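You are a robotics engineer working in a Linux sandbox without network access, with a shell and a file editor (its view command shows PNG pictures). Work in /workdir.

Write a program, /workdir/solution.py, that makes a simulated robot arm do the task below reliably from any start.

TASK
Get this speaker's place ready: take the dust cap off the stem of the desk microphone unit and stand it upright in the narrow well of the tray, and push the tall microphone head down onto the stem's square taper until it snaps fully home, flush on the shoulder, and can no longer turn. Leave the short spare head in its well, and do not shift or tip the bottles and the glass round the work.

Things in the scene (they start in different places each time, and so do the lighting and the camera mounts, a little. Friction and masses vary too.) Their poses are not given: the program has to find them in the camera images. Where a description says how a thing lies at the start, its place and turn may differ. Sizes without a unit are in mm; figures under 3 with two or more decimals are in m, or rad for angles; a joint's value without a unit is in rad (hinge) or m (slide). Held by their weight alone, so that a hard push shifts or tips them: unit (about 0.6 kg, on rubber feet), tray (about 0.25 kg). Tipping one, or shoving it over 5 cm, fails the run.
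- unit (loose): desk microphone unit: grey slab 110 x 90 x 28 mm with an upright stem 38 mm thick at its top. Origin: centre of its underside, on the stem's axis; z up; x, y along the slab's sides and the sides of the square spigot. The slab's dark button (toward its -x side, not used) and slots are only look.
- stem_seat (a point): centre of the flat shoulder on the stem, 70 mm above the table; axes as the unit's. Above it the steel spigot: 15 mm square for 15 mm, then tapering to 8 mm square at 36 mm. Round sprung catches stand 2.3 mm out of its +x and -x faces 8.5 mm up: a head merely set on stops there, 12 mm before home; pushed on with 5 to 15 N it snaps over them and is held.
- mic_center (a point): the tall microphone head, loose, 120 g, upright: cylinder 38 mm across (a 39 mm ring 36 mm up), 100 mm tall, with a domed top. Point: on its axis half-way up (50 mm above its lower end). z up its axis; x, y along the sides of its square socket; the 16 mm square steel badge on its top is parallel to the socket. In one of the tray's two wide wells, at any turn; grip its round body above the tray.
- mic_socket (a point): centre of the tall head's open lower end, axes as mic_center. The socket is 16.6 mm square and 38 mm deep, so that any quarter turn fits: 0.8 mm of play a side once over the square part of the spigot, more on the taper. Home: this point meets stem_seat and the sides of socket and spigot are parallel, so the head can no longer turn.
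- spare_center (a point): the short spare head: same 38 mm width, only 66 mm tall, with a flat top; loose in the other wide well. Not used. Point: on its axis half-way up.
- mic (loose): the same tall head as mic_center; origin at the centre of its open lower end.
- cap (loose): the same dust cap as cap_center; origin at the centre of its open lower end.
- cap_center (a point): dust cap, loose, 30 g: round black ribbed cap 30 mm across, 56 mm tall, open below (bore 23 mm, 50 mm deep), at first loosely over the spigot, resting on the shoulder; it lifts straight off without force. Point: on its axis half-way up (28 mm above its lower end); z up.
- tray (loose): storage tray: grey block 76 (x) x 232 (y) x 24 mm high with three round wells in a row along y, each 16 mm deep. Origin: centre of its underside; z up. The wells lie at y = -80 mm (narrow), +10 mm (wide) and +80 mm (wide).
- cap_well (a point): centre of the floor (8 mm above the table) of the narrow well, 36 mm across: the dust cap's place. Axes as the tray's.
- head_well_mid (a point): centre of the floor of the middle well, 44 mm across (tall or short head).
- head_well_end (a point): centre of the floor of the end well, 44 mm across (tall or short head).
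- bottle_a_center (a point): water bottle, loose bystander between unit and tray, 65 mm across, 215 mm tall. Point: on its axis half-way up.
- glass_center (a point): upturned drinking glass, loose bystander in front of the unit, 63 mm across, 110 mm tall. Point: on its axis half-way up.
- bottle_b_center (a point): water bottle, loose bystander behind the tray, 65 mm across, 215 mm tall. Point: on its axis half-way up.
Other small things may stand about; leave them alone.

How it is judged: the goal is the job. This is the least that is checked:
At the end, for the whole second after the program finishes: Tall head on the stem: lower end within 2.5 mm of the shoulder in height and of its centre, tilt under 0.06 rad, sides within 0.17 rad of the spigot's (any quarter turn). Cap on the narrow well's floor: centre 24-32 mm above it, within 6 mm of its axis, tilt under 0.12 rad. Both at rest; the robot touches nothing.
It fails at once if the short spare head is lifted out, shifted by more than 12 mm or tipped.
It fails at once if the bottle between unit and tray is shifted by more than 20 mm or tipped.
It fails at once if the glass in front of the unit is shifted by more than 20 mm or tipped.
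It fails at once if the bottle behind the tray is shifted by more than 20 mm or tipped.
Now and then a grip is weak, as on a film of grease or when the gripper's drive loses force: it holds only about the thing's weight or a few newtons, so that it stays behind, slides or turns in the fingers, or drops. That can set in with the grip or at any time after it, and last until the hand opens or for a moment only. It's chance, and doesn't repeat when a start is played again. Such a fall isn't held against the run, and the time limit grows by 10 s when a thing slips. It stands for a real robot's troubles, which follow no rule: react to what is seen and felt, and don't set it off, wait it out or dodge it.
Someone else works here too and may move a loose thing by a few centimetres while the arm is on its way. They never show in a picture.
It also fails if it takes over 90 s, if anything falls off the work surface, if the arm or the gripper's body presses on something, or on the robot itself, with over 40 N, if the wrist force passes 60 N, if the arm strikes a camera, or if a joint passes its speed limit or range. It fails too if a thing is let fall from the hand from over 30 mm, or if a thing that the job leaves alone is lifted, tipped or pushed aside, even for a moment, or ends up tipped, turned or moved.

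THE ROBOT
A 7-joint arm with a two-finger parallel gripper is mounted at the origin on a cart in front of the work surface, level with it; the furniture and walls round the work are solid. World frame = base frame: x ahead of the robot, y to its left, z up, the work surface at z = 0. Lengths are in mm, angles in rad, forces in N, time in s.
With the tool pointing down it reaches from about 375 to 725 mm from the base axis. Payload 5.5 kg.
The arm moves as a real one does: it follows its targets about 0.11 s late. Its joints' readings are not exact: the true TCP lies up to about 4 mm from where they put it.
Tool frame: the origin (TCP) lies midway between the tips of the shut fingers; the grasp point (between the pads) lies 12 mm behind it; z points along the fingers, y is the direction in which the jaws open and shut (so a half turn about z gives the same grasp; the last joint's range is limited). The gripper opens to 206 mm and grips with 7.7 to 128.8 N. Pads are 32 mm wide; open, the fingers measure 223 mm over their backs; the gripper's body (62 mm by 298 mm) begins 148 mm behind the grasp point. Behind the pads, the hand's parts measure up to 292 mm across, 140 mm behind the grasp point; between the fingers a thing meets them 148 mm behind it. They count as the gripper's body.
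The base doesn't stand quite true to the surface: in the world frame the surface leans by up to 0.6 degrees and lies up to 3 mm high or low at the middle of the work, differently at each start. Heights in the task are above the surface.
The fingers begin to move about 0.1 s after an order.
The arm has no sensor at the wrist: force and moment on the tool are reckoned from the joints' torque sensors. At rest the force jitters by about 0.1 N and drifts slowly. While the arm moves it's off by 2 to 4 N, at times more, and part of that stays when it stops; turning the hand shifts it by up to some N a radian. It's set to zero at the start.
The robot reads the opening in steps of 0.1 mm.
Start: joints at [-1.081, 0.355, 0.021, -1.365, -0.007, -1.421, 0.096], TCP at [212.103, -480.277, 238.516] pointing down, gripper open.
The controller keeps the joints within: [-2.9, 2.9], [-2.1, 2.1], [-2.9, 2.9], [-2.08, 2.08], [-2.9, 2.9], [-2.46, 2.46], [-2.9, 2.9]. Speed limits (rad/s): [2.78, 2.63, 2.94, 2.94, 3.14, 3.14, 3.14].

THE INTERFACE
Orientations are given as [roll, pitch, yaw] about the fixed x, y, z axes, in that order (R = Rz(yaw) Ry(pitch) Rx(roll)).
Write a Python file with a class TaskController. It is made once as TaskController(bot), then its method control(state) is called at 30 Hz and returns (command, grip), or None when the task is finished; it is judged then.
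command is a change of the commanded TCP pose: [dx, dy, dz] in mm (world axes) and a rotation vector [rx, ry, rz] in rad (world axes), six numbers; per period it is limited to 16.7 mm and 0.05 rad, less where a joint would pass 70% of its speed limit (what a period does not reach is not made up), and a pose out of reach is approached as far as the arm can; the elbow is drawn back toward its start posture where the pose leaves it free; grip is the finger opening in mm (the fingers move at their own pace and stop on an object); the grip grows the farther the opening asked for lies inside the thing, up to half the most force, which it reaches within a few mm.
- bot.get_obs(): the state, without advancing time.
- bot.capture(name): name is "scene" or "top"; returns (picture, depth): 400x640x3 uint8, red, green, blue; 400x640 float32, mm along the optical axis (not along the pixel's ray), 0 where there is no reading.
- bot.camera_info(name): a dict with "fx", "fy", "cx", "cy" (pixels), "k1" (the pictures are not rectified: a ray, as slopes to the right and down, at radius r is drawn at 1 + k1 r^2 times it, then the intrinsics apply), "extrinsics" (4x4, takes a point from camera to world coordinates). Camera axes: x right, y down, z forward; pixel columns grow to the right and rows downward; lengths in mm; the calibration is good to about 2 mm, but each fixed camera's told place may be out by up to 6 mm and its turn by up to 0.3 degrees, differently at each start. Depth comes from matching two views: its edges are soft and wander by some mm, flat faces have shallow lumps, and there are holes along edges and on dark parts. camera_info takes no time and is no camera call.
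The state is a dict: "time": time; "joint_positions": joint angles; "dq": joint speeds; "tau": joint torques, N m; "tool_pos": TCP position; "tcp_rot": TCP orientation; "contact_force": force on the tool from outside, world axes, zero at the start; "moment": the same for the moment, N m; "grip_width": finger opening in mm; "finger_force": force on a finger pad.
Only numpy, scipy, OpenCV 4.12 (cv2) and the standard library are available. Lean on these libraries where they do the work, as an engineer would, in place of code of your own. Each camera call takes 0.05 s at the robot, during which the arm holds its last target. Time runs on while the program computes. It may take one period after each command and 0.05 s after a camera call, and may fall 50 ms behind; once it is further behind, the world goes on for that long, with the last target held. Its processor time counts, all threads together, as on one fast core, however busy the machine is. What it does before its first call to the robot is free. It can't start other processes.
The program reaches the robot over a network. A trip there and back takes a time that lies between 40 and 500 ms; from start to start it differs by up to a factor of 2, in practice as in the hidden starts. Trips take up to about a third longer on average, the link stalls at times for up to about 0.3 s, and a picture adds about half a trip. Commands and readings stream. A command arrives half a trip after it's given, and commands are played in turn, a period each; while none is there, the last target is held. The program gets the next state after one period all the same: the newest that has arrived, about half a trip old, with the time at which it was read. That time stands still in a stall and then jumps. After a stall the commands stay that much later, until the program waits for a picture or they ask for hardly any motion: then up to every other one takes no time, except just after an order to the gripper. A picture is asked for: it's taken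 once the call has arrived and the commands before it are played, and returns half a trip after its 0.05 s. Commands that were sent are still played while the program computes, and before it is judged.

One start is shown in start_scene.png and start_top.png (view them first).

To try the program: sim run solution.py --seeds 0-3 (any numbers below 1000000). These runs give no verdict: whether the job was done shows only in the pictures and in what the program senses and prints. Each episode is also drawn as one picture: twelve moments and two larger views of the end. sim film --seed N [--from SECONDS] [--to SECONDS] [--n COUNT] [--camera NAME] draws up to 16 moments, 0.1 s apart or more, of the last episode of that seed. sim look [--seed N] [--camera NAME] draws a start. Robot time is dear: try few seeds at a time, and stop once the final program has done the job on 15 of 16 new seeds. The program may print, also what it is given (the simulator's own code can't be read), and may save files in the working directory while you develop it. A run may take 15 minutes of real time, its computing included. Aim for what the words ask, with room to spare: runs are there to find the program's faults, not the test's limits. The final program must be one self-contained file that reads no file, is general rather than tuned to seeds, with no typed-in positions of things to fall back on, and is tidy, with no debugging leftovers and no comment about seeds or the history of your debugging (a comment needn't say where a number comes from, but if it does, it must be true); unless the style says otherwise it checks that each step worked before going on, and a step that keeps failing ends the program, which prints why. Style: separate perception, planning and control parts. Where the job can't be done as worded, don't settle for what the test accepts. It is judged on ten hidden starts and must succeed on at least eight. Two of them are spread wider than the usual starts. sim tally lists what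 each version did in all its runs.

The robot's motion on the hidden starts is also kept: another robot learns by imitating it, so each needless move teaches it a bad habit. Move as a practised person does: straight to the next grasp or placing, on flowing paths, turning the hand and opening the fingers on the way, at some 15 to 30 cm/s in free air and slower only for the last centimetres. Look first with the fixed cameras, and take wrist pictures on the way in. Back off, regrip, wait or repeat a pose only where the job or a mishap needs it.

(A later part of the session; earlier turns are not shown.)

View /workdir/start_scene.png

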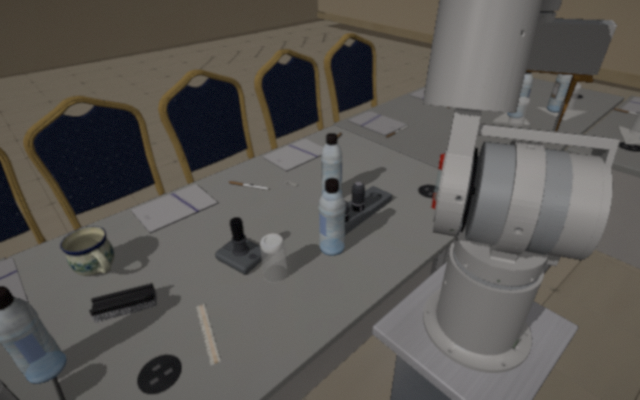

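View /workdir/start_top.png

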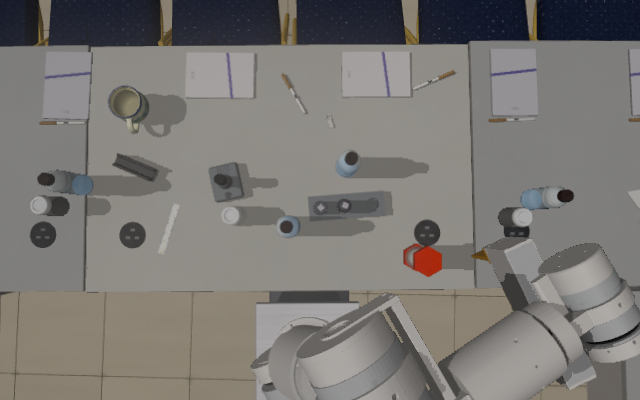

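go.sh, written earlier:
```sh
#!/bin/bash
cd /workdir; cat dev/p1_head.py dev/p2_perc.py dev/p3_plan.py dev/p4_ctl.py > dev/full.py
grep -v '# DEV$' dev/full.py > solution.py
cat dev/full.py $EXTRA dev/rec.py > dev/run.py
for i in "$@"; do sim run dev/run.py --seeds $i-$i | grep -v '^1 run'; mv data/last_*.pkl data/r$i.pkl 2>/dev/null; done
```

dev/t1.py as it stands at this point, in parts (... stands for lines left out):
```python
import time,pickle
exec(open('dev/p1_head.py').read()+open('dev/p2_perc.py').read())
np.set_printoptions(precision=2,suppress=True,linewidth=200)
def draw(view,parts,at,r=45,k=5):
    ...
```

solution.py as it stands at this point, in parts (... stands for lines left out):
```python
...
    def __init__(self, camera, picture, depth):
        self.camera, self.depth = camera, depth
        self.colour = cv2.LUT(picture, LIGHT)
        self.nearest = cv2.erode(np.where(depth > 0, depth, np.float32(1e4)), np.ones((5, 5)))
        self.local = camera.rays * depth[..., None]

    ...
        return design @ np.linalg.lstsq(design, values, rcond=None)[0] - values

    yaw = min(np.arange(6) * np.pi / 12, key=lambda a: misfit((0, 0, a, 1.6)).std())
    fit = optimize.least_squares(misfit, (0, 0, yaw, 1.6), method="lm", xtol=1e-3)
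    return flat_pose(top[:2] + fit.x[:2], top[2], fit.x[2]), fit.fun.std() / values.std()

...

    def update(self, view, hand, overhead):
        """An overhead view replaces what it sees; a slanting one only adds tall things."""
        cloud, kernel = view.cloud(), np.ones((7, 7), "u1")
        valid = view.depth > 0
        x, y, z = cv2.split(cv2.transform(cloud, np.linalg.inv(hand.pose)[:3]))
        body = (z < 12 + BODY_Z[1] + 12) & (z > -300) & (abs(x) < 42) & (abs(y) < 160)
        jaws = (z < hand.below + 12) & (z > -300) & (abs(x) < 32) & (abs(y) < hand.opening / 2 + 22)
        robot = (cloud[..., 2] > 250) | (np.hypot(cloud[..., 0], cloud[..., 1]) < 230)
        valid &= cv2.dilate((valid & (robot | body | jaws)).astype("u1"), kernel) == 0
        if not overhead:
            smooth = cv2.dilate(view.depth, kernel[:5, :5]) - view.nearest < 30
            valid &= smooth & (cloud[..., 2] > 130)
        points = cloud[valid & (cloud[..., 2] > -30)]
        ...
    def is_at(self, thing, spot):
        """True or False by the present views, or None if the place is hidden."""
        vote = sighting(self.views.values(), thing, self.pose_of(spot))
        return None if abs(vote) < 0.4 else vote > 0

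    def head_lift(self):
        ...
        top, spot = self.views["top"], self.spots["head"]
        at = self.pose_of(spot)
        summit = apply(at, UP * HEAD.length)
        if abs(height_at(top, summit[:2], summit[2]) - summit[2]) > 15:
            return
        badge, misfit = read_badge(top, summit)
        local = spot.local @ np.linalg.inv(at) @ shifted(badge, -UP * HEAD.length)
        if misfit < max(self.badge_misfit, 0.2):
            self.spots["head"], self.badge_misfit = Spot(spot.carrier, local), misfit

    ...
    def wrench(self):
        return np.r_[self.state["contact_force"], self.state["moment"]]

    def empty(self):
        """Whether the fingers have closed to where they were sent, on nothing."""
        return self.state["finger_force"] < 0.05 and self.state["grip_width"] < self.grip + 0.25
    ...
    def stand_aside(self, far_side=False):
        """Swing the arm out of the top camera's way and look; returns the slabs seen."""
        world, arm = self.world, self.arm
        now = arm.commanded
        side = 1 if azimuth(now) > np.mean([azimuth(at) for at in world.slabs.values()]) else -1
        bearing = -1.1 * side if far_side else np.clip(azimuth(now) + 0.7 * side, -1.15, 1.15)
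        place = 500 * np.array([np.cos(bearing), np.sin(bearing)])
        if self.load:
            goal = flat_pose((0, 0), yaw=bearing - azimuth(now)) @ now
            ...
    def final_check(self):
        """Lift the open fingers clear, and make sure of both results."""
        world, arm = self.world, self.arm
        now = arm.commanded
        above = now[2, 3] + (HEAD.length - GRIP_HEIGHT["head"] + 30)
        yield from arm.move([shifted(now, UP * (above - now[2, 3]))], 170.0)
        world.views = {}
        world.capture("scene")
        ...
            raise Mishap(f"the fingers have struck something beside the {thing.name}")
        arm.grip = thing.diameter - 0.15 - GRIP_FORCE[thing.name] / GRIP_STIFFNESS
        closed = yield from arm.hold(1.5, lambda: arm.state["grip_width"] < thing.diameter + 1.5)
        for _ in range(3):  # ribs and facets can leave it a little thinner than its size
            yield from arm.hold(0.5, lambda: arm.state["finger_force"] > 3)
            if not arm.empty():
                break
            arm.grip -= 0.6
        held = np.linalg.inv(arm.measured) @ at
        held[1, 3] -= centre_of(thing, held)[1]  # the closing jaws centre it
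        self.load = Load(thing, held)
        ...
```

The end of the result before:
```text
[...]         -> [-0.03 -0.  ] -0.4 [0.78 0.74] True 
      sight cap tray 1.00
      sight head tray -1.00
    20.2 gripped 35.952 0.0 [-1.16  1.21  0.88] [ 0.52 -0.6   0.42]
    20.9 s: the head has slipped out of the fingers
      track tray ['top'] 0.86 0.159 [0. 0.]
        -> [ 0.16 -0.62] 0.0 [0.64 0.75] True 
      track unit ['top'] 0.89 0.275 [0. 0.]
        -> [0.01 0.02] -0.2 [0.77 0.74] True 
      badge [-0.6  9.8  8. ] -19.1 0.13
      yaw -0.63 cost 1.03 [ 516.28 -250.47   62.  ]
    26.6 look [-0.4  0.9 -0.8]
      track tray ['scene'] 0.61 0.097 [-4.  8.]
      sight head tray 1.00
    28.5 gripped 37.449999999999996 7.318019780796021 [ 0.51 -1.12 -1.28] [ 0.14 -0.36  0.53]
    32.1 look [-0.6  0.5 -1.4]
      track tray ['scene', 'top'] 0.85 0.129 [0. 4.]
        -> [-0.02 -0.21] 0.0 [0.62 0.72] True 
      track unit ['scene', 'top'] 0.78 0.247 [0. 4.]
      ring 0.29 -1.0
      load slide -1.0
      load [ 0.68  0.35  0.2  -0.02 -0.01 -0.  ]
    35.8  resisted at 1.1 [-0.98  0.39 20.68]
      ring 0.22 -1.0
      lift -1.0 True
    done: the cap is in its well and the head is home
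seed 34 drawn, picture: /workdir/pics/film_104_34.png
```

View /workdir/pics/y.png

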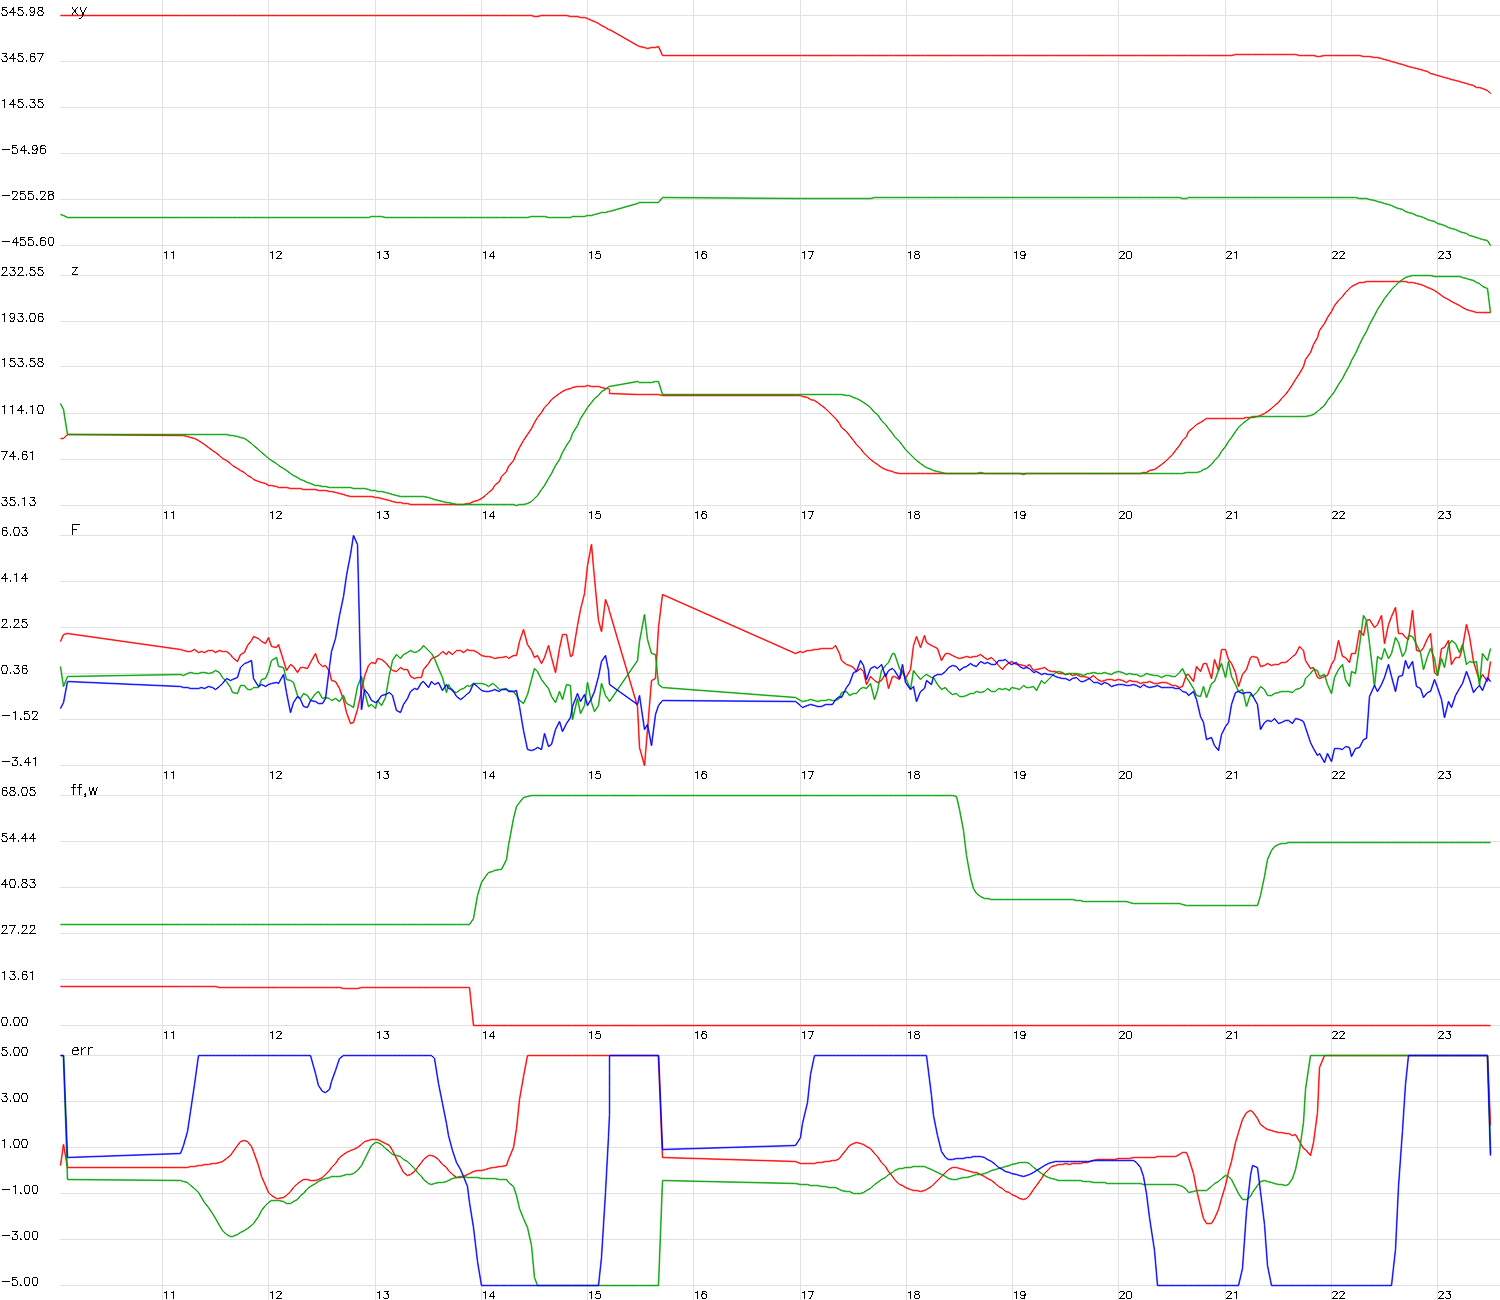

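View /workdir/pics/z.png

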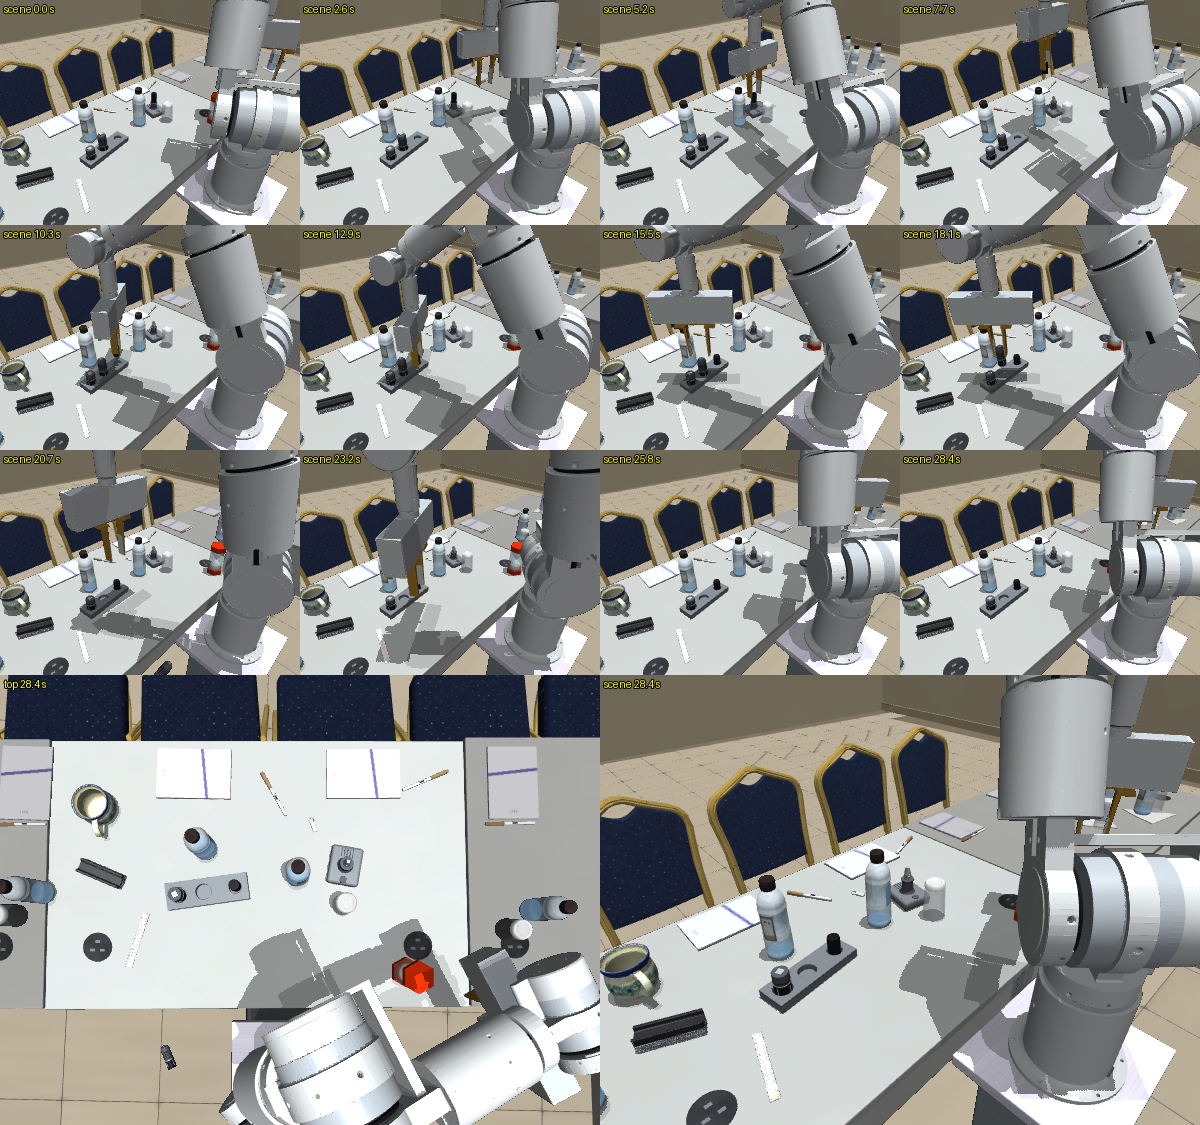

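```bash
cd /workdir; python3 - <<'E'
def rep(a,b):
    global s
    assert a in s,a
    s=s.replace(a,b)
s=open('dev/p2_perc.py').read()
rep("return None if abs(vote) < 0.4 else vote > 0","return None if abs(vote) < 0.4 else bool(vote > 0)")
rep('''    fit = optimize.least_squares(misfit, (0, 0, yaw, 1.6), method="lm", xtol=1e-3)''','''    bounds = (-4, -4, yaw - 0.5, 0.8), (4, 4, yaw + 0.5, 3.5)
    fit = optimize.least_squares(misfit, (0, 0, yaw, 1.6), bounds=bounds, xtol=1e-3)''')
rep('''        if abs(height_at(top, summit[:2], summit[2]) - summit[2]) > 15:
            return
''','''        pixels, depth = top.camera.project(summit + 12 * np.mgrid[-2:3, -2:3, :1].reshape(3, -1).T)
        again = np.isfinite(self.badge_misfit)
        if again and (sample(top.nearest, pixels) < depth - 30).any():
            return  # the arm is in the way
''')
rep("        if misfit < max(self.badge_misfit, 0.2):","        if not again or (misfit < max(self.badge_misfit, 0.2) and gap(local, spot.local) < 6):")
rep('''        cloud, kernel = view.cloud(), np.ones((7, 7), "u1")
''','''        cloud = view.cloud()
''')
rep('.astype("u1"), kernel) == 0','.astype("u1"), np.ones((13, 13))) == 0')
rep("kernel[:5, :5]","np.ones((5, 5))")
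open('dev/p2_perc.py','w').write(s)
s=open('dev/p4_ctl.py').read()
rep('''        for _ in range(3):  # ribs and facets can leave it a little thinner than its size
            yield from arm.hold(0.5, lambda: arm.state["finger_force"] > 3)
            if not arm.empty():
                break
            arm.grip -= 0.6
''','''        yield from arm.hold(0.4, arm.gripping)
        for _ in range(2):  # ribs and facets can leave it a little thinner than its size
            if arm.empty():
                arm.grip -= 0.6
                yield from arm.hold(0.9, arm.gripping)
''')
rep('''    def empty(self):''','''    def gripping(self):
        return self.state["finger_force"] > 3

    def empty(self):''')
rep('''        now = arm.commanded
        above = now[2, 3] + (HEAD.length - GRIP_HEIGHT["head"] + 30)
        yield from arm.move([shifted(now, UP * (above - now[2, 3]))], 170.0)
''','''        rise = HEAD.length - GRIP_HEIGHT["head"] + 30
        yield from arm.move([shifted(arm.commanded, UP * rise)], 170.0)
''')
open('dev/p4_ctl.py','w').write(s)
E
dev/go.sh; cat -n solution.py
```

```text
     1	"""Move the dust cap to the tray and snap the tall microphone head onto its stem.
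     2	
     3	Three parts: perception (where things are), planning (grasps and paths), control
     4	(motion and the order of the job).  All of them work in the table frame: z = 0 on the
     5	work surface, x and y as the top camera sees them.  Lengths in mm, angles in rad.
     6	"""
     7	from collections import deque, namedtuple
     8	
     9	import cv2
    10	import numpy as np
    11	from scipy import ndimage, optimize
    12	from scipy.spatial.transform import Rotation, Slerp
    13	
    14	cv2.setNumThreads(1)
    15	
    16	DT = 1 / 30
    17	UP = np.array([0.0, 0.0, 1.0])
    18	
    19	# The parts, from the task's description.
    20	SEAT_Z, SPIGOT_LENGTH = 70.0, 36.0
    21	WELL_FLOOR_Z, TRAY_TOP_Z = 8.0, 24.0
    22	CAP_WELL, HEAD_WELLS = (0.0, -80.0), ((0.0, 10.0), (0.0, 80.0))
    23	BADGE_SIDE = 16.0
    24	RING_Z = 40.0  # middle of the head's ring as it shows in the scene picture
    25	
    26	# The hand, in the tool frame.
    27	BODY_HALF, BODY_Z = (31.0, 149.0), (-277.0, -165.0)
    28	PAD_HALF, FINGER_THICKNESS = 16.0, 9.0
    29	
    30	
    31	def pose(xyz=(0, 0, 0), rotvec=(0, 0, 0)):
    32	    matrix = np.eye(4)
    33	    matrix[:3, :3] = Rotation.from_rotvec(rotvec).as_matrix()
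    34	    matrix[:3, 3] = xyz
    35	    return matrix
    36	
    37	
    38	def flat_pose(xy, z=0.0, yaw=0.0):
    39	    return pose((xy[0], xy[1], z), (0, 0, yaw))
    40	
    41	
    42	def apply(matrix, points):
    43	    return np.asarray(points) @ matrix[:3, :3].T + matrix[:3, 3]
    44	
    45	
    46	def shifted(matrix, offset):
    47	    return pose(offset) @ matrix
    48	
    49	
    50	def yaw_of(matrix):
    51	    return np.arctan2(matrix[1, 0], matrix[0, 0])
    52	
    53	
    54	def wrap(angle, period=2 * np.pi):
    55	    return (angle + period / 2) % period - period / 2
    56	
    57	
    58	def gap(a, b):
    59	    """Distance between two poses along the table."""
    60	    return np.linalg.norm(a[:2, 3] - b[:2, 3])
    61	
    62	
    63	class Failure(Exception):
    64	    """The job cannot go on."""
    65	
    66	
    67	# ----------------------------------------------------------------------------------
    68	# Perception
    69	# ----------------------------------------------------------------------------------
    70	
    71	LIGHT = (280 * (np.arange(256) / 255) ** 1.7).astype("f4")  # undoes most of the gamma
    72	
    73	
    74	class Camera:
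    75	    """Lens model and pose (camera to table frame) of one fixed camera."""
    76	
    77	    def __init__(self, info, depth_tolerance):
    78	        self.focal = np.array([info["fx"], info["fy"]])
    79	        self.centre = np.array([info["cx"], info["cy"]])
    80	        self.k1 = info["k1"]
    81	        self.pose = np.array(info["extrinsics"], float)
    82	        self.depth_tolerance = depth_tolerance
    83	        self.bias = doubt(0.4)  # error that no number of pixels averages out
    84	        drawn = ((np.dstack(np.mgrid[:400, :640][::-1]) - self.centre) / self.focal).astype("f4")
    85	        drawn_r2 = drawn[..., 0] ** 2 + drawn[..., 1] ** 2
    86	        scale = 1.0
    87	        for _ in range(3):
    88	            scale = 1 / (1 + np.float32(self.k1) * drawn_r2 * scale * scale)
    89	        self.rays = np.dstack([drawn * scale[..., None], np.ones_like(scale)])
    90	
    91	    def project(self, points):
    92	        """Pixels and depths of table-frame points."""
    93	        local = (points - self.pose[:3, 3]) @ self.pose[:3, :3]
    94	        slope = local[..., :2] / local[..., 2:]
    95	        slope = slope * (1 + self.k1 * (slope ** 2).sum(-1, keepdims=True))
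    96	        return slope * self.focal + self.centre, local[..., 2]
    97	
    98	
    99	def sample(image, pixels, interpolation=cv2.INTER_NEAREST):
   100	    """Image values at an array of pixels; zero outside the image."""
   101	    if not pixels.size:
   102	        return np.zeros(pixels.shape[:-1] + image.shape[2:], "f4")
   103	    grid = pixels.astype("f4").reshape(len(pixels), -1, 2)
   104	    values = cv2.remap(image, grid, None, interpolation)
   105	    return values.reshape(pixels.shape[:-1] + image.shape[2:])
   106	
   107	
   108	class View:
   109	    """One picture with its depth."""
   110	
   111	    def __init__(self, camera, picture, depth):
   112	        self.camera, self.depth = camera, depth
   113	        self.colour = cv2.LUT(picture, LIGHT)
   114	        self.nearest = cv2.erode(np.where(depth > 0, depth, np.float32(1e4)), np.ones((5, 5)))
   115	        self.local = camera.rays * depth[..., None]
   116	
   117	    def cloud(self):
   118	        return cv2.transform(self.local, self.camera.pose[:3])
   119	
   120	    def points_at(self, pixels):
   121	        """Table-frame points read at the pixels, and which of them are valid."""
   122	        local = sample(self.local, pixels)
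   123	        return apply(self.camera.pose, local), local[..., 2] > 0
   124	
   125	    def occupancy(self, points, tolerance):
   126	        """+1 where a surface is seen at a point, -1 where the view passes through, else 0."""
   127	        pixels, depth = self.camera.project(points)
   128	        seen = sample(self.depth, pixels)
   129	        beyond = np.where(seen > 0, seen - depth, -np.inf)
   130	        return (abs(beyond) < tolerance).astype("f4") - (beyond >= tolerance)
   131	
   132	
   133	def surface_pose(view):
   134	    """Pose of the work surface in the frame that the view's camera is given in."""
   135	    points = view.cloud()[::3, ::3][view.depth[::3, ::3] > 0].astype(float)
   136	    reach = np.hypot(points[:, 0], points[:, 1])
   137	    points = points[(points[:, 0] > 250) & (reach < 800) & (abs(points[:, 2]) < 20)]
   138	    design = np.c_[points[:, :2], np.ones(len(points))]
   139	    inlier = np.ones(len(points), bool)
   140	    for _ in range(5):
   141	        plane = np.linalg.lstsq(design[inlier], points[inlier, 2], rcond=None)[0]
   142	        error = points[:, 2] - design @ plane
   143	        inlier = abs(error) < 2.5 * error[inlier].std()
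   144	    return pose((0, 0, plane[2]), (plane[1], -plane[0], 0))
   145	
   146	
   147	NOTHING = np.empty((0, 3))
   148	# A convex piece of a model with samples of its faces.  Where a shadow line doubles its
   149	# outline, `lean` says which edge is the true one: +1 the inner, -1 the outer.
   150	Part = namedtuple("Part", "corners points normals lean", defaults=(NOTHING, NOTHING, 0))
   151	
   152	
   153	def block(half_x, half_y, z0, z1, inset=8.0):
   154	    centre, half = np.array([0, 0, (z0 + z1) / 2]), np.array([half_x, half_y, (z1 - z0) / 2])
   155	    corners = centre + half * (np.indices((2, 2, 2)).reshape(3, -1).T * 2 - 1)
   156	    points, normals = [], []
   157	    for normal in np.r_[np.eye(3), -np.eye(3)]:
   158	        inner = np.maximum(half - inset, 0) * (normal == 0)
   159	        axes = [np.linspace(-h, h, int(h / 4) + 1) for h in inner]
   160	        face = np.stack(np.meshgrid(*axes), -1).reshape(-1, 3) + centre + normal * half
   161	        points.append(face)
   162	        normals.append(np.tile(normal, (len(face), 1)))
   163	    return Part(corners, np.vstack(points), np.vstack(normals))
   164	
   165	
   166	def rounded(part, radius, bevel):
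   167	    """A block with its upright edges rounded and its top edges bevelled."""
   168	    half, z0, z1 = part.corners[:, :2].max(0), part.corners[:, 2].min(), part.corners[:, 2].max()
   169	    angles = (np.arange(4)[:, None] + np.linspace(0.01, 0.99, 4)).ravel() * np.pi / 2
   170	    radial = np.c_[np.cos(angles), np.sin(angles), 0 * angles]
   171	    hubs = np.sign(radial) * np.r_[half - radius, 0]
   172	    rings = (radius, z0), (radius, z1 - bevel), (radius - bevel, z1)
   173	    return part._replace(corners=np.vstack([hubs + radial * r + UP * z for r, z in rings]))
   174	
   175	
   176	def round_part(*rings):
   177	    """Body of revolution through (radius, z) rings; its wall spans the first two."""
   178	    angles = np.linspace(0, 2 * np.pi, 24, endpoint=False)
   179	    radial = np.c_[np.cos(angles), np.sin(angles), 0 * angles]
   180	    corners = np.vstack([radial * r + UP * z for r, z in rings])
   181	    (r0, z0), (r1, z1) = rings[:2]
   182	    shares = np.arange(8, z1 - z0 - 6, 8) / (z1 - z0)
   183	    points = [radial[::2] * (r0 + s * (r1 - r0)) + UP * (z0 + s * (z1 - z0)) for s in shares]
   184	    normals = [radial[::2]] * len(shares) + [np.tile(UP, (8, 1))]
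   185	    points.append(radial[::3] * 4 + UP * corners[:, 2].max())
   186	    return Part(corners, np.vstack(points), np.vstack(normals))
   187	
   188	
   189	def outline(part, lean):
   190	    """Only the top outline of a part, without faces."""
   191	    top = part.corners[part.corners[:, 2] == part.corners[:, 2].max()]
   192	    return Part(top, lean=lean)
   193	
   194	
   195	def placed(parts, at):
   196	    return [Part(apply(at, p.corners), apply(at, p.points), p.normals @ at[:3, :3].T, p.lean)
   197	            for p in parts]
   198	
   199	
   200	Thing = namedtuple("Thing", "name diameter length parts")
   201	Slab = namedtuple("Slab", "name half height parts")
   202	
   203	CAP = Thing("cap", 30.0, 56.0, [round_part((15, 0), (15, 56))])
   204	HEAD = Thing("head", 38.0, 100.0, [round_part((19, 2), (19, 86), (17, 0), (16, 95), (10, 100))])
   205	UNIT = Slab("unit", (55.0, 45.0), 28.0,
   206	            [rounded(block(55, 45, 4, 28), 8, 4), round_part((22, 28), (19, SEAT_Z))])
   207	_TRAY_BLOCK = block(38, 116, 0, TRAY_TOP_Z)
   208	TRAY = Slab("tray", (38.0, 116.0), TRAY_TOP_Z,
   209	            [outline(_TRAY_BLOCK, 1), _TRAY_BLOCK._replace(corners=NOTHING)]
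   210	            + placed([outline(round_part((18, 0), (18, TRAY_TOP_Z)), -1)], flat_pose(CAP_WELL)))
   211	HAND_BODY = [block(*BODY_HALF, *BODY_Z, inset=12)]
   212	
   213	
   214	def fingers(opening):
   215	    """The outer two thirds of both fingers, which taper to their tips."""
   216	    corners = np.array([(x, opening / 2 + y, z) for x in (-15.5, 15.5)
   217	                        for y, z in ((0, 0), (5.5, 0), (0, -105), (10, -105))])
   218	    return [Part(corners * (1, side, 1)) for side in (1, -1)]
   219	
   220	
   221	EDGE_STEP = 0.5  # pixels
   222	
   223	
   224	def edge_profiles(view, parts, reach):
   225	    """Colour gradients across the visible silhouettes of parts, out to `reach` pixels.
   226	
   227	    Returns the silhouette points, the pixels by which each crosses its edge per mm of
   228	    motion, the offsets along the profiles, the gradients there, and the perceived contrast.
   229	    """
   230	    camera, points, normals, leans = view.camera, [], [], []
   231	    for corners, lean in ((part.corners, part.lean) for part in parts if len(part.corners)):
   232	        flat = camera.project(corners)[0]
   233	        hull = cv2.convexHull(flat.astype("f4"), returnPoints=False).ravel()
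   234	        hull = np.r_[hull, hull[0]]
   235	        sides = np.diff(flat[hull], axis=0)
   236	        lengths = np.linalg.norm(sides, axis=1)
   237	        along = np.r_[0, np.cumsum(lengths)]
   238	        stations = np.arange(0.7, along[-1], 1.5)
   239	        side = np.searchsorted(along, stations) - 1
   240	        points.append(np.stack([np.interp(stations, along, c) for c in corners[hull].T], -1))
   241	        normals.append(sides[side] @ [[0, -1], [1, 0]] / lengths[side, None])
   242	        leans += [lean] * len(stations)
   243	    points, normals = np.vstack(points), np.vstack(normals)
   244	    pixels, depth = camera.project(points)
   245	    moved = camera.project(points[:, None] + np.eye(3))[0] - pixels[:, None]
   246	    rates = np.einsum("nij,nj->ni", moved, normals)
   247	
   248	    offsets = EDGE_STEP * np.arange(-int(reach / EDGE_STEP) - 2, int(reach / EDGE_STEP) + 3)
   249	    profile = sample(view.colour, pixels[:, None] + offsets[:, None] * normals[:, None],
   250	                     cv2.INTER_LINEAR)
   251	    slope = np.linalg.norm(profile[:, 2:] - profile[:, :-2], axis=-1)
   252	    visible = sample(view.nearest, pixels) > depth - 35
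   253	    contrast = visible[:, None] * slope * (100 / (profile[:, 1:-1].mean(-1) + 3)) ** 0.4
   254	    return points, rates, offsets[1:-1], slope, contrast, np.array(leans)
   255	
   256	
   257	def edge_errors(view, parts, reach):
   258	    """Silhouette points, their rates, pixel distances to the best edges, and validity."""
   259	    points, rates, offsets, slope, contrast, leans = edge_profiles(view, parts, reach)
   260	    left, mid, right = slope[:, :-2], slope[:, 1:-1], slope[:, 2:]
   261	    offsets, contrast = offsets[1:-1], contrast[:, 1:-1]
   262	    peak = (mid > left) & (mid >= right) & (contrast > 6)
   263	    merit = peak * np.sqrt(contrast) * np.exp(-2 * (offsets / reach) ** 2 - leans[:, None] * offsets)
   264	    best = np.arange(len(points)), merit.argmax(1)
   265	    bend = np.minimum(left[best] - 2 * mid[best] + right[best], -1e-6)
   266	    errors = offsets[best[1]] + EDGE_STEP / 2 * (left[best] - right[best]) / bend
   267	    return points, rates, errors, merit[best] > 0
   268	
   269	
   270	def face_errors(view, parts, reach):
   271	    """Face points, their normals, distances in mm to the depth readings, and validity."""
   272	    points = np.vstack([part.points for part in parts])
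   273	    normals = np.vstack([part.normals for part in parts])
   274	    sight = view.camera.pose[:3, 3] - points
   275	    facing = (sight * normals).sum(1) > 0.35 * np.linalg.norm(sight, axis=1)
   276	    points, normals = points[facing], normals[facing]
   277	    seen, valid = view.points_at(view.camera.project(points)[0])
   278	    valid &= np.linalg.norm(seen - points, axis=1) < reach
   279	    return points, normals, ((seen - points) * normals).sum(1), valid
   280	
   281	
   282	def best_shift(view, parts, spread):
   283	    """The shift of the parts, on a coarse grid, that the view supports best."""
   284	    counts = np.minimum(spread, 8).astype(int)
   285	    shifts = 2.0 * np.mgrid[tuple(slice(-n, n + 1) for n in counts)].reshape(3, -1).T
   286	    _, rates, offsets, _, contrast, _ = edge_profiles(view, parts, 12)
   287	    used = np.flatnonzero(contrast.any(1))
   288	    used = used[::len(used) // 150 + 1]
   289	    index = np.rint((shifts @ rates[used].T - offsets[0]) / EDGE_STEP).astype(int)
   290	    support = contrast / (contrast + 30)
   291	    score = support[used, np.clip(index, 0, len(offsets) - 1)].sum(1)
   292	    _, normals, errors, valid = face_errors(view, parts, 30)
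   293	    used = np.flatnonzero(valid)
   294	    used = used[::len(used) // 80 + 1]
   295	    score += 0.4 / (1 + ((shifts @ normals[used].T - errors[used]) / 4) ** 2) @ np.ones(len(used))
   296	    return shifts[np.argmax(score - ((shifts / (spread + 1e-3)) ** 2).sum(1) / 2)]
< truncated lines 297-1262 >
...er(self, slab, aim, rise):
  1263	        """Go to the pose that `aim()` gives, look, and follow if the slab has been moved."""
  1264	        yield from self.transit(aim(), rise)
  1265	        if not (yield from self.look(slab)):
  1266	            print(f"the {slab.name} is hidden from here")
  1267	            if slab.name not in (yield from self.stand_aside()):
  1268	                raise Failure(f"the {slab.name} is not to be seen")
  1269	            yield from self.transit(aim())
  1270	        goal, now = aim(), self.arm.commanded
  1271	        if gap(goal, now) > 14 or abs(wrap(yaw_of(goal) - yaw_of(now))) > 0.15:
  1272	            yield from self.transit(goal)
  1273	        self.check_load()
  1274	
  1275	    def clear_yaw(self, yaw, stops, turns=None):
  1276	        """The yaw chosen before, while it is still clear of other things; else a new one."""
  1277	        (point, opening), height_map = stops[0], self.world.map
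  1278	        if yaw is not None and crowding(height_map, [hand_pose(point, yaw)], opening, [point]) < 3:
  1279	            return yaw
  1280	        yaw, cost = plan_yaws(height_map, self.arm.commanded, stops, turns)
  1281	        if cost >= 100:
  1282	            raise Failure("there is no room for the hand")
  1283	        return yaw
  1284	
  1285	    # Gripping
  1286	
  1287	    def grasp(self, thing, at, legs, speed):
  1288	        """Go down the legs and close the fingers on a thing whose pose is `at`."""
  1289	        arm, start = self.arm, self.arm.force
  1290	        if (yield from arm.move(legs, speed, lambda: (arm.force - start)[2] > 14, blend=0.4)):
  1291	            yield from arm.move([legs[0]], 150.0, blend=0.1)
  1292	            raise Mishap(f"the fingers have struck something beside the {thing.name}")
  1293	        arm.grip = thing.diameter - 0.15 - GRIP_FORCE[thing.name] / GRIP_STIFFNESS
  1294	        closed = yield from arm.hold(1.5, lambda: arm.state["grip_width"] < thing.diameter + 1.5)
  1295	        yield from arm.hold(0.4, arm.gripping)
  1296	        for _ in range(2):  # ribs and facets can leave it a little thinner than its size
  1297	            if arm.empty():
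  1298	                arm.grip -= 0.6
  1299	                yield from arm.hold(0.9, arm.gripping)
  1300	        held = np.linalg.inv(arm.measured) @ at
  1301	        held[1, 3] -= centre_of(thing, held)[1]  # the closing jaws centre it
  1302	        self.load = Load(thing, held)
  1303	        if not closed or arm.empty():
  1304	            raise Mishap(f"the fingers have not closed on the {thing.name}")
  1305	        self.world.spots.pop(thing.name, None)
  1306	
  1307	    def release(self):
  1308	        self.arm.grip = self.load.thing.diameter + RELEASE_BY
  1309	        self.load = None
  1310	        yield from self.arm.hold(0.3)
  1311	
  1312	    def check_grasp(self):
  1313	        """Correct the load's pose in the hand by the scene picture."""
  1314	        (thing, held), hand = self.load, self.arm.measured
  1315	        at = hand @ held
  1316	        seen = self.world.see_load(thing, at)
  1317	        if seen is None:
  1318	            return
  1319	        change = (seen - at)[:3, 3]
  1320	        sight = at[:3, 3] - self.world.cameras["scene"].pose[:3, 3]
  1321	        across = np.cross(UP, sight) / np.linalg.norm(sight[:2])  # what the picture shows best
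  1322	        at = shifted(at, 0.6 * across * (across @ change))
  1323	        if not -4 < change[2] < (4 if thing is HEAD else 10):
  1324	            print(f"the {thing.name} has slid in the fingers")
  1325	            at[2, 3] += change[2]
  1326	        self.load = Load(thing, np.linalg.inv(hand) @ at)
  1327	
  1328	    def lower(self, goal, stages, limit, entry=np.inf):
  1329	        """Lower the load through (height, speed) stages above a goal pose of the hand.
  1330	
  1331	        Stops when the push passes `limit`, and returns the height at which it set in, or
  1332	        None.  A knock above the height `entry` that gives way by itself does not count.
  1333	        """
  1334	        arm, start, onset = self.arm, self.arm.force, None
  1335	        if arm.state["finger_force"] > 5:
  1336	            shortfall = GRIP_FORCE[self.load.thing.name] - arm.state["finger_force"]
  1337	            arm.grip -= np.clip(shortfall / GRIP_STIFFNESS, -0.3, 0.3)
  1338	
  1339	        def resisted():
  1340	            nonlocal onset
  1341	            push = (arm.force - start)[2]
  1342	            if push < 0.7 * TOUCH_FORCE or onset is None:
  1343	                onset = (arm.measured - goal)[2, 3]
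  1344	            return push > limit or arm.empty()
  1345	
  1346	        while True:
  1347	            ahead = [stage for stage in stages[:-1] if stage[0] < (arm.commanded - goal)[2, 3]]
  1348	            heights, speeds = np.transpose(ahead + stages[-1:])
  1349	            stopped = yield from arm.move([shifted(goal, UP * z) for z in heights], speeds, resisted)
  1350	            self.check_load()
  1351	            if not stopped:
  1352	                return None
  1353	            if onset < entry or not (yield from arm.hold(0.6, lambda: (arm.force - start)[2] < 3)):
  1354	                return onset
  1355	
  1356	    def back_out(self, goal, height, clear, unloaded):
  1357	        """Lift a load that was stopped at `height`; returns the direction of the contact.
  1358	
  1359	        `unloaded` is the wrench that was read before it touched.
  1360	        """
  1361	        arm, (thing, held) = self.arm, self.load
  1362	        force, moment = np.split(arm.wrench - unloaded, 2)
  1363	        lever = (arm.measured @ held)[:3, 3] - apply(arm.measured, MOMENT_ORIGIN)
  1364	        contact = np.cross(UP, 1000 * moment - np.cross(lever, force))
  1365	        slid = max(height - (arm.commanded - goal)[2, 3] - 2, 0)  # the pads slid down it
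  1366	        self.load = Load(thing, shifted(held, -UP * slid))
  1367	        yield from arm.move([shifted(goal, UP * (clear - slid))], 120.0, blend=0.2)
  1368	        return contact / np.linalg.norm(contact)
  1369	
  1370	    # The steps of the job
  1371	
  1372	    def pick(self, thing):
  1373	        """Take an upright thing from above, turned so that it can be put down too."""
  1374	        world, arm = self.world, self.arm
  1375	        height, yaw = GRIP_HEIGHT[thing.name], None
  1376	        arm.grip = thing.diameter + OPEN_BY
  1377	        if thing is HEAD and world.spots["head"].carrier == "unit":
  1378	            # Jaws that close along its lean set a loosely perched head straight.
  1379	            (x, y), stem = world.head_lean, world.pose_of(ON_STEM)[:3, 3]
  1380	            yaw = yaw_of(untwisted(hand_pose(stem, np.arctan2(-x, y))))
  1381	            arm.grip += 1.5 * np.hypot(x, y)
  1382	
  1383	        def aim():
  1384	            nonlocal yaw
  1385	            at, to = world.pose_of(world.spots[thing.name]), world.pose_of(GOALS[thing.name])
  1386	            if thing is HEAD:
  1387	                turns = wrap(yaw_of(to) - yaw_of(at), np.pi / 2) + np.pi / 2 * np.arange(-1, 2)
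  1388	            else:
  1389	                turns = np.pi / 24 * np.arange(-18, 19)
  1390	            stops = [(apply(at, UP * height), arm.grip),
  1391	                     (apply(to, UP * height), thing.diameter + RELEASE_BY)]
  1392	            yaw = self.clear_yaw(yaw, stops, turns)
  1393	            return hand_pose(apply(at, UP * (thing.length + 22)), yaw)
  1394	
  1395	        slab = SLABS.get(world.spots[thing.name].carrier)
  1396	        yield from self.hover(slab, aim, rise=45 * (arm.commanded[2, 3] < 100))
  1397	        spot = world.spots[thing.name]
  1398	        if spot.carrier != GOALS[thing.name].carrier and world.is_at(thing, spot) is False:
  1399	            raise Mishap(f"the {thing.name} is not where it was")
  1400	        at = world.pose_of(spot)
  1401	        legs = [hand_pose(apply(at, UP * z), yaw) for z in (thing.length + 12, height)]
  1402	        yield from self.grasp(thing, at, legs, 110.0)
  1403	
  1404	    def stow_cap(self):
  1405	        world, yaw, nudge = self.world, None, np.zeros(3)
  1406	        depth = TRAY_TOP_Z - WELL_FLOOR_Z
  1407	        stages = [(depth + 26, 80), (depth + 1, 60), (depth - 4, 7), (1, 35)]  # creeps past the rim
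  1408	
  1409	        def goal():
  1410	            nonlocal yaw
  1411	            well, offset = world.pose_of(IN_CAP_WELL)[:3, 3] + nudge, self.load.held[:3, 3]
  1412	            yaw = self.clear_yaw(yaw, [(well + UP * offset[2], CAP.diameter + RELEASE_BY)])
  1413	            return hand_pose(well, yaw) @ pose(-offset)
  1414	
  1415	        yield from self.hover(TRAY, lambda: shifted(goal(), UP * (depth + 42)), rise=70)
  1416	        for tries_left in reversed(range(MAX_TRIES)):
  1417	            self.check_grasp()
  1418	            target, unloaded = goal(), self.arm.wrench
  1419	            height = yield from self.lower(target, stages, TOUCH_FORCE, depth / 2)
  1420	            if height is None or height < depth / 2 or not tries_left:
  1421	                break
  1422	            print("the cap has met the rim of the well")
  1423	            nudge -= 2.5 * (yield from self.back_out(target, height, depth + 35, unloaded))
  1424	            yield from self.look(TRAY)
  1425	        yield from self.release()
  1426	        world.spots["cap"] = IN_CAP_WELL
  1427	
  1428	    def seat_head(self):
  1429	        world, arm, nudge = self.world, self.arm, np.zeros(3)
  1430	        stages = [(SPIGOT_LENGTH + 16, 70), (SPIGOT_LENGTH + 3, 60), (SPIGOT_LENGTH - 6, 18),
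  1431	                  (16, 32), (2.5, 18), (-7, 4.5)]
  1432	
  1433	        def goal():
  1434	            seat = shifted(world.pose_of(ON_STEM), nudge)
  1435	            return plan_seating(arm.commanded, self.load.held, seat)
  1436	
  1437	        lift = (arm.commanded - goal())[2, 3]
  1438	        if gap(arm.commanded, goal()) < 8 and lift < 18:  # it rests on the catches already
  1439	            height = yield from self.lower(shifted(arm.commanded, -UP * lift), stages, HOME_FORCE)
  1440	        else:
  1441	            tip = SPIGOT_LENGTH - 6
  1442	            yield from self.hover(UNIT, lambda: shifted(goal(), UP * (SPIGOT_LENGTH + 28)), rise=55)
  1443	            for _ in range(MAX_TRIES):
  1444	                self.check_grasp()
  1445	                target, unloaded = goal(), arm.wrench
  1446	                height = yield from self.lower(target, stages, HOME_FORCE, tip)
  1447	                if height is None or height < tip:
  1448	                    break
  1449	                print("the head has met the tip of the spigot")
  1450	                nudge += 4 * (yield from self.back_out(target, height, SPIGOT_LENGTH + 25, unloaded))
  1451	                yield from self.look(UNIT)
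  1452	            else:
  1453	                raise Failure("the head does not go onto the spigot")
  1454	        self.head_felt_home = height is not None and abs(height) < 4.5
  1455	        yield from self.release()
  1456	        world.spots["head"] = ON_STEM
  1457	
  1458	    # Righting a thing that has fallen
  1459	
  1460	    def set_upright(self, thing):
  1461	        """Tip a fallen thing over, a quarter turn at a time, until it stands."""
  1462	        world = self.world
  1463	        for _ in range(MAX_RIGHTING_STEPS):
  1464	            at = world.pose_of(world.spots[thing.name])
  1465	            if at[2, 2] > 0.5:
  1466	                return
  1467	            lying = at[2, 2] > -0.5
  1468	            headings = [heading_of(at)] if lying else azimuth(at) + np.pi * np.array([0.5, -0.5])
  1469	            places = [centre_of(thing, at)[:2]] * len(headings)
  1470	            cost = room_to_tip(world.map, thing, at, places, headings)
  1471	            if cost.min() >= 100:
  1472	                at = yield from self.bring_into_the_open(thing, at)
  1473	            else:
  1474	                at = yield from self.tip_over(thing, at, headings[cost.argmin()])
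  1475	                if lying:
  1476	                    yield from self.survey([thing])
  1477	                    continue
  1478	            world.spots[thing.name] = Spot(None, at)
  1479	        raise Failure(f"the {thing.name} cannot be stood up")
  1480	
  1481	    def take_fallen(self, thing, at, grasp):
  1482	        self.arm.grip = thing.diameter + FALLEN_OPEN_BY
  1483	        back = grasp @ pose(-UP * 70)
  1484	        yield from self.transit(back)
  1485	        yield from self.look()
  1486	        yield from self.grasp(thing, at, [grasp @ pose(-UP * 50), grasp], 70.0)
  1487	
  1488	    def put_down(self, hand):
  1489	        """Lower the load onto the table from just above it; returns its pose."""
  1490	        yield from self.lower(hand, [(12, 90), (1, 25)], TOUCH_FORCE)
  1491	        at = hand @ self.load.held
  1492	        yield from self.release()
  1493	        yield from self.arm.move([self.arm.commanded @ pose(-UP * 70)], 150.0)
  1494	        return at
  1495	
  1496	    def bring_into_the_open(self, thing, at):
  1497	        """Carry a fallen thing to where there is room to tip it; returns its new pose."""
  1498	        grasp = plan_fetch(self.world.map, thing, at)
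  1499	        hand = None if grasp is None else plan_carry(self.world.map, thing, at, grasp)
  1500	        if hand is None:
  1501	            raise Failure(f"the {thing.name} has fallen where the hand has no room")
  1502	        yield from self.take_fallen(thing, at, grasp)
  1503	        self.world.map.clear(axis_points(thing, at))
  1504	        yield from self.transit(shifted(hand, UP * 40), rise=50)
  1505	        at = yield from self.put_down(hand)
  1506	        if thing is CAP:  # lying across the arm, it shows one end to the scene camera
  1507	            self.world.views = {}
  1508	            self.world.capture("scene")
  1509	            at = self.world.right_way_round(thing, at)
  1510	        return at
  1511	
  1512	    def tip_over(self, thing, at, heading):
  1513	        """Turn the side that faces `heading` upward; returns the thing's new pose."""
  1514	        world, arm = self.world, self.arm
  1515	        grasp = tipping_grasp(thing, at, heading)
  1516	        yield from self.take_fallen(thing, at, grasp)
  1517	        sense = np.sign(twist_of(grasp))
  1518	        spin = [grasp @ flat_pose((0, 0), yaw=sense * a) for a in np.linspace(0, np.pi, 13)]
  1519	        points, grown = hand_points(arm.grip, self.load), world.map.grown(20, axis_points(thing, at))
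  1520	        lift = max(20 - min(headroom(world.map, grown, each, points) for each in spin), 50)
  1521	        yield from arm.move([shifted(each, UP * lift) for each in spin], 150.0, arm.empty)
  1522	        self.check_load()
  1523	        lowest = apply(spin[-1] @ self.load.held, thing.parts[0].corners)[:, 2].min()
  1524	        return (yield from self.put_down(shifted(spin[-1], -UP * lowest)))
```

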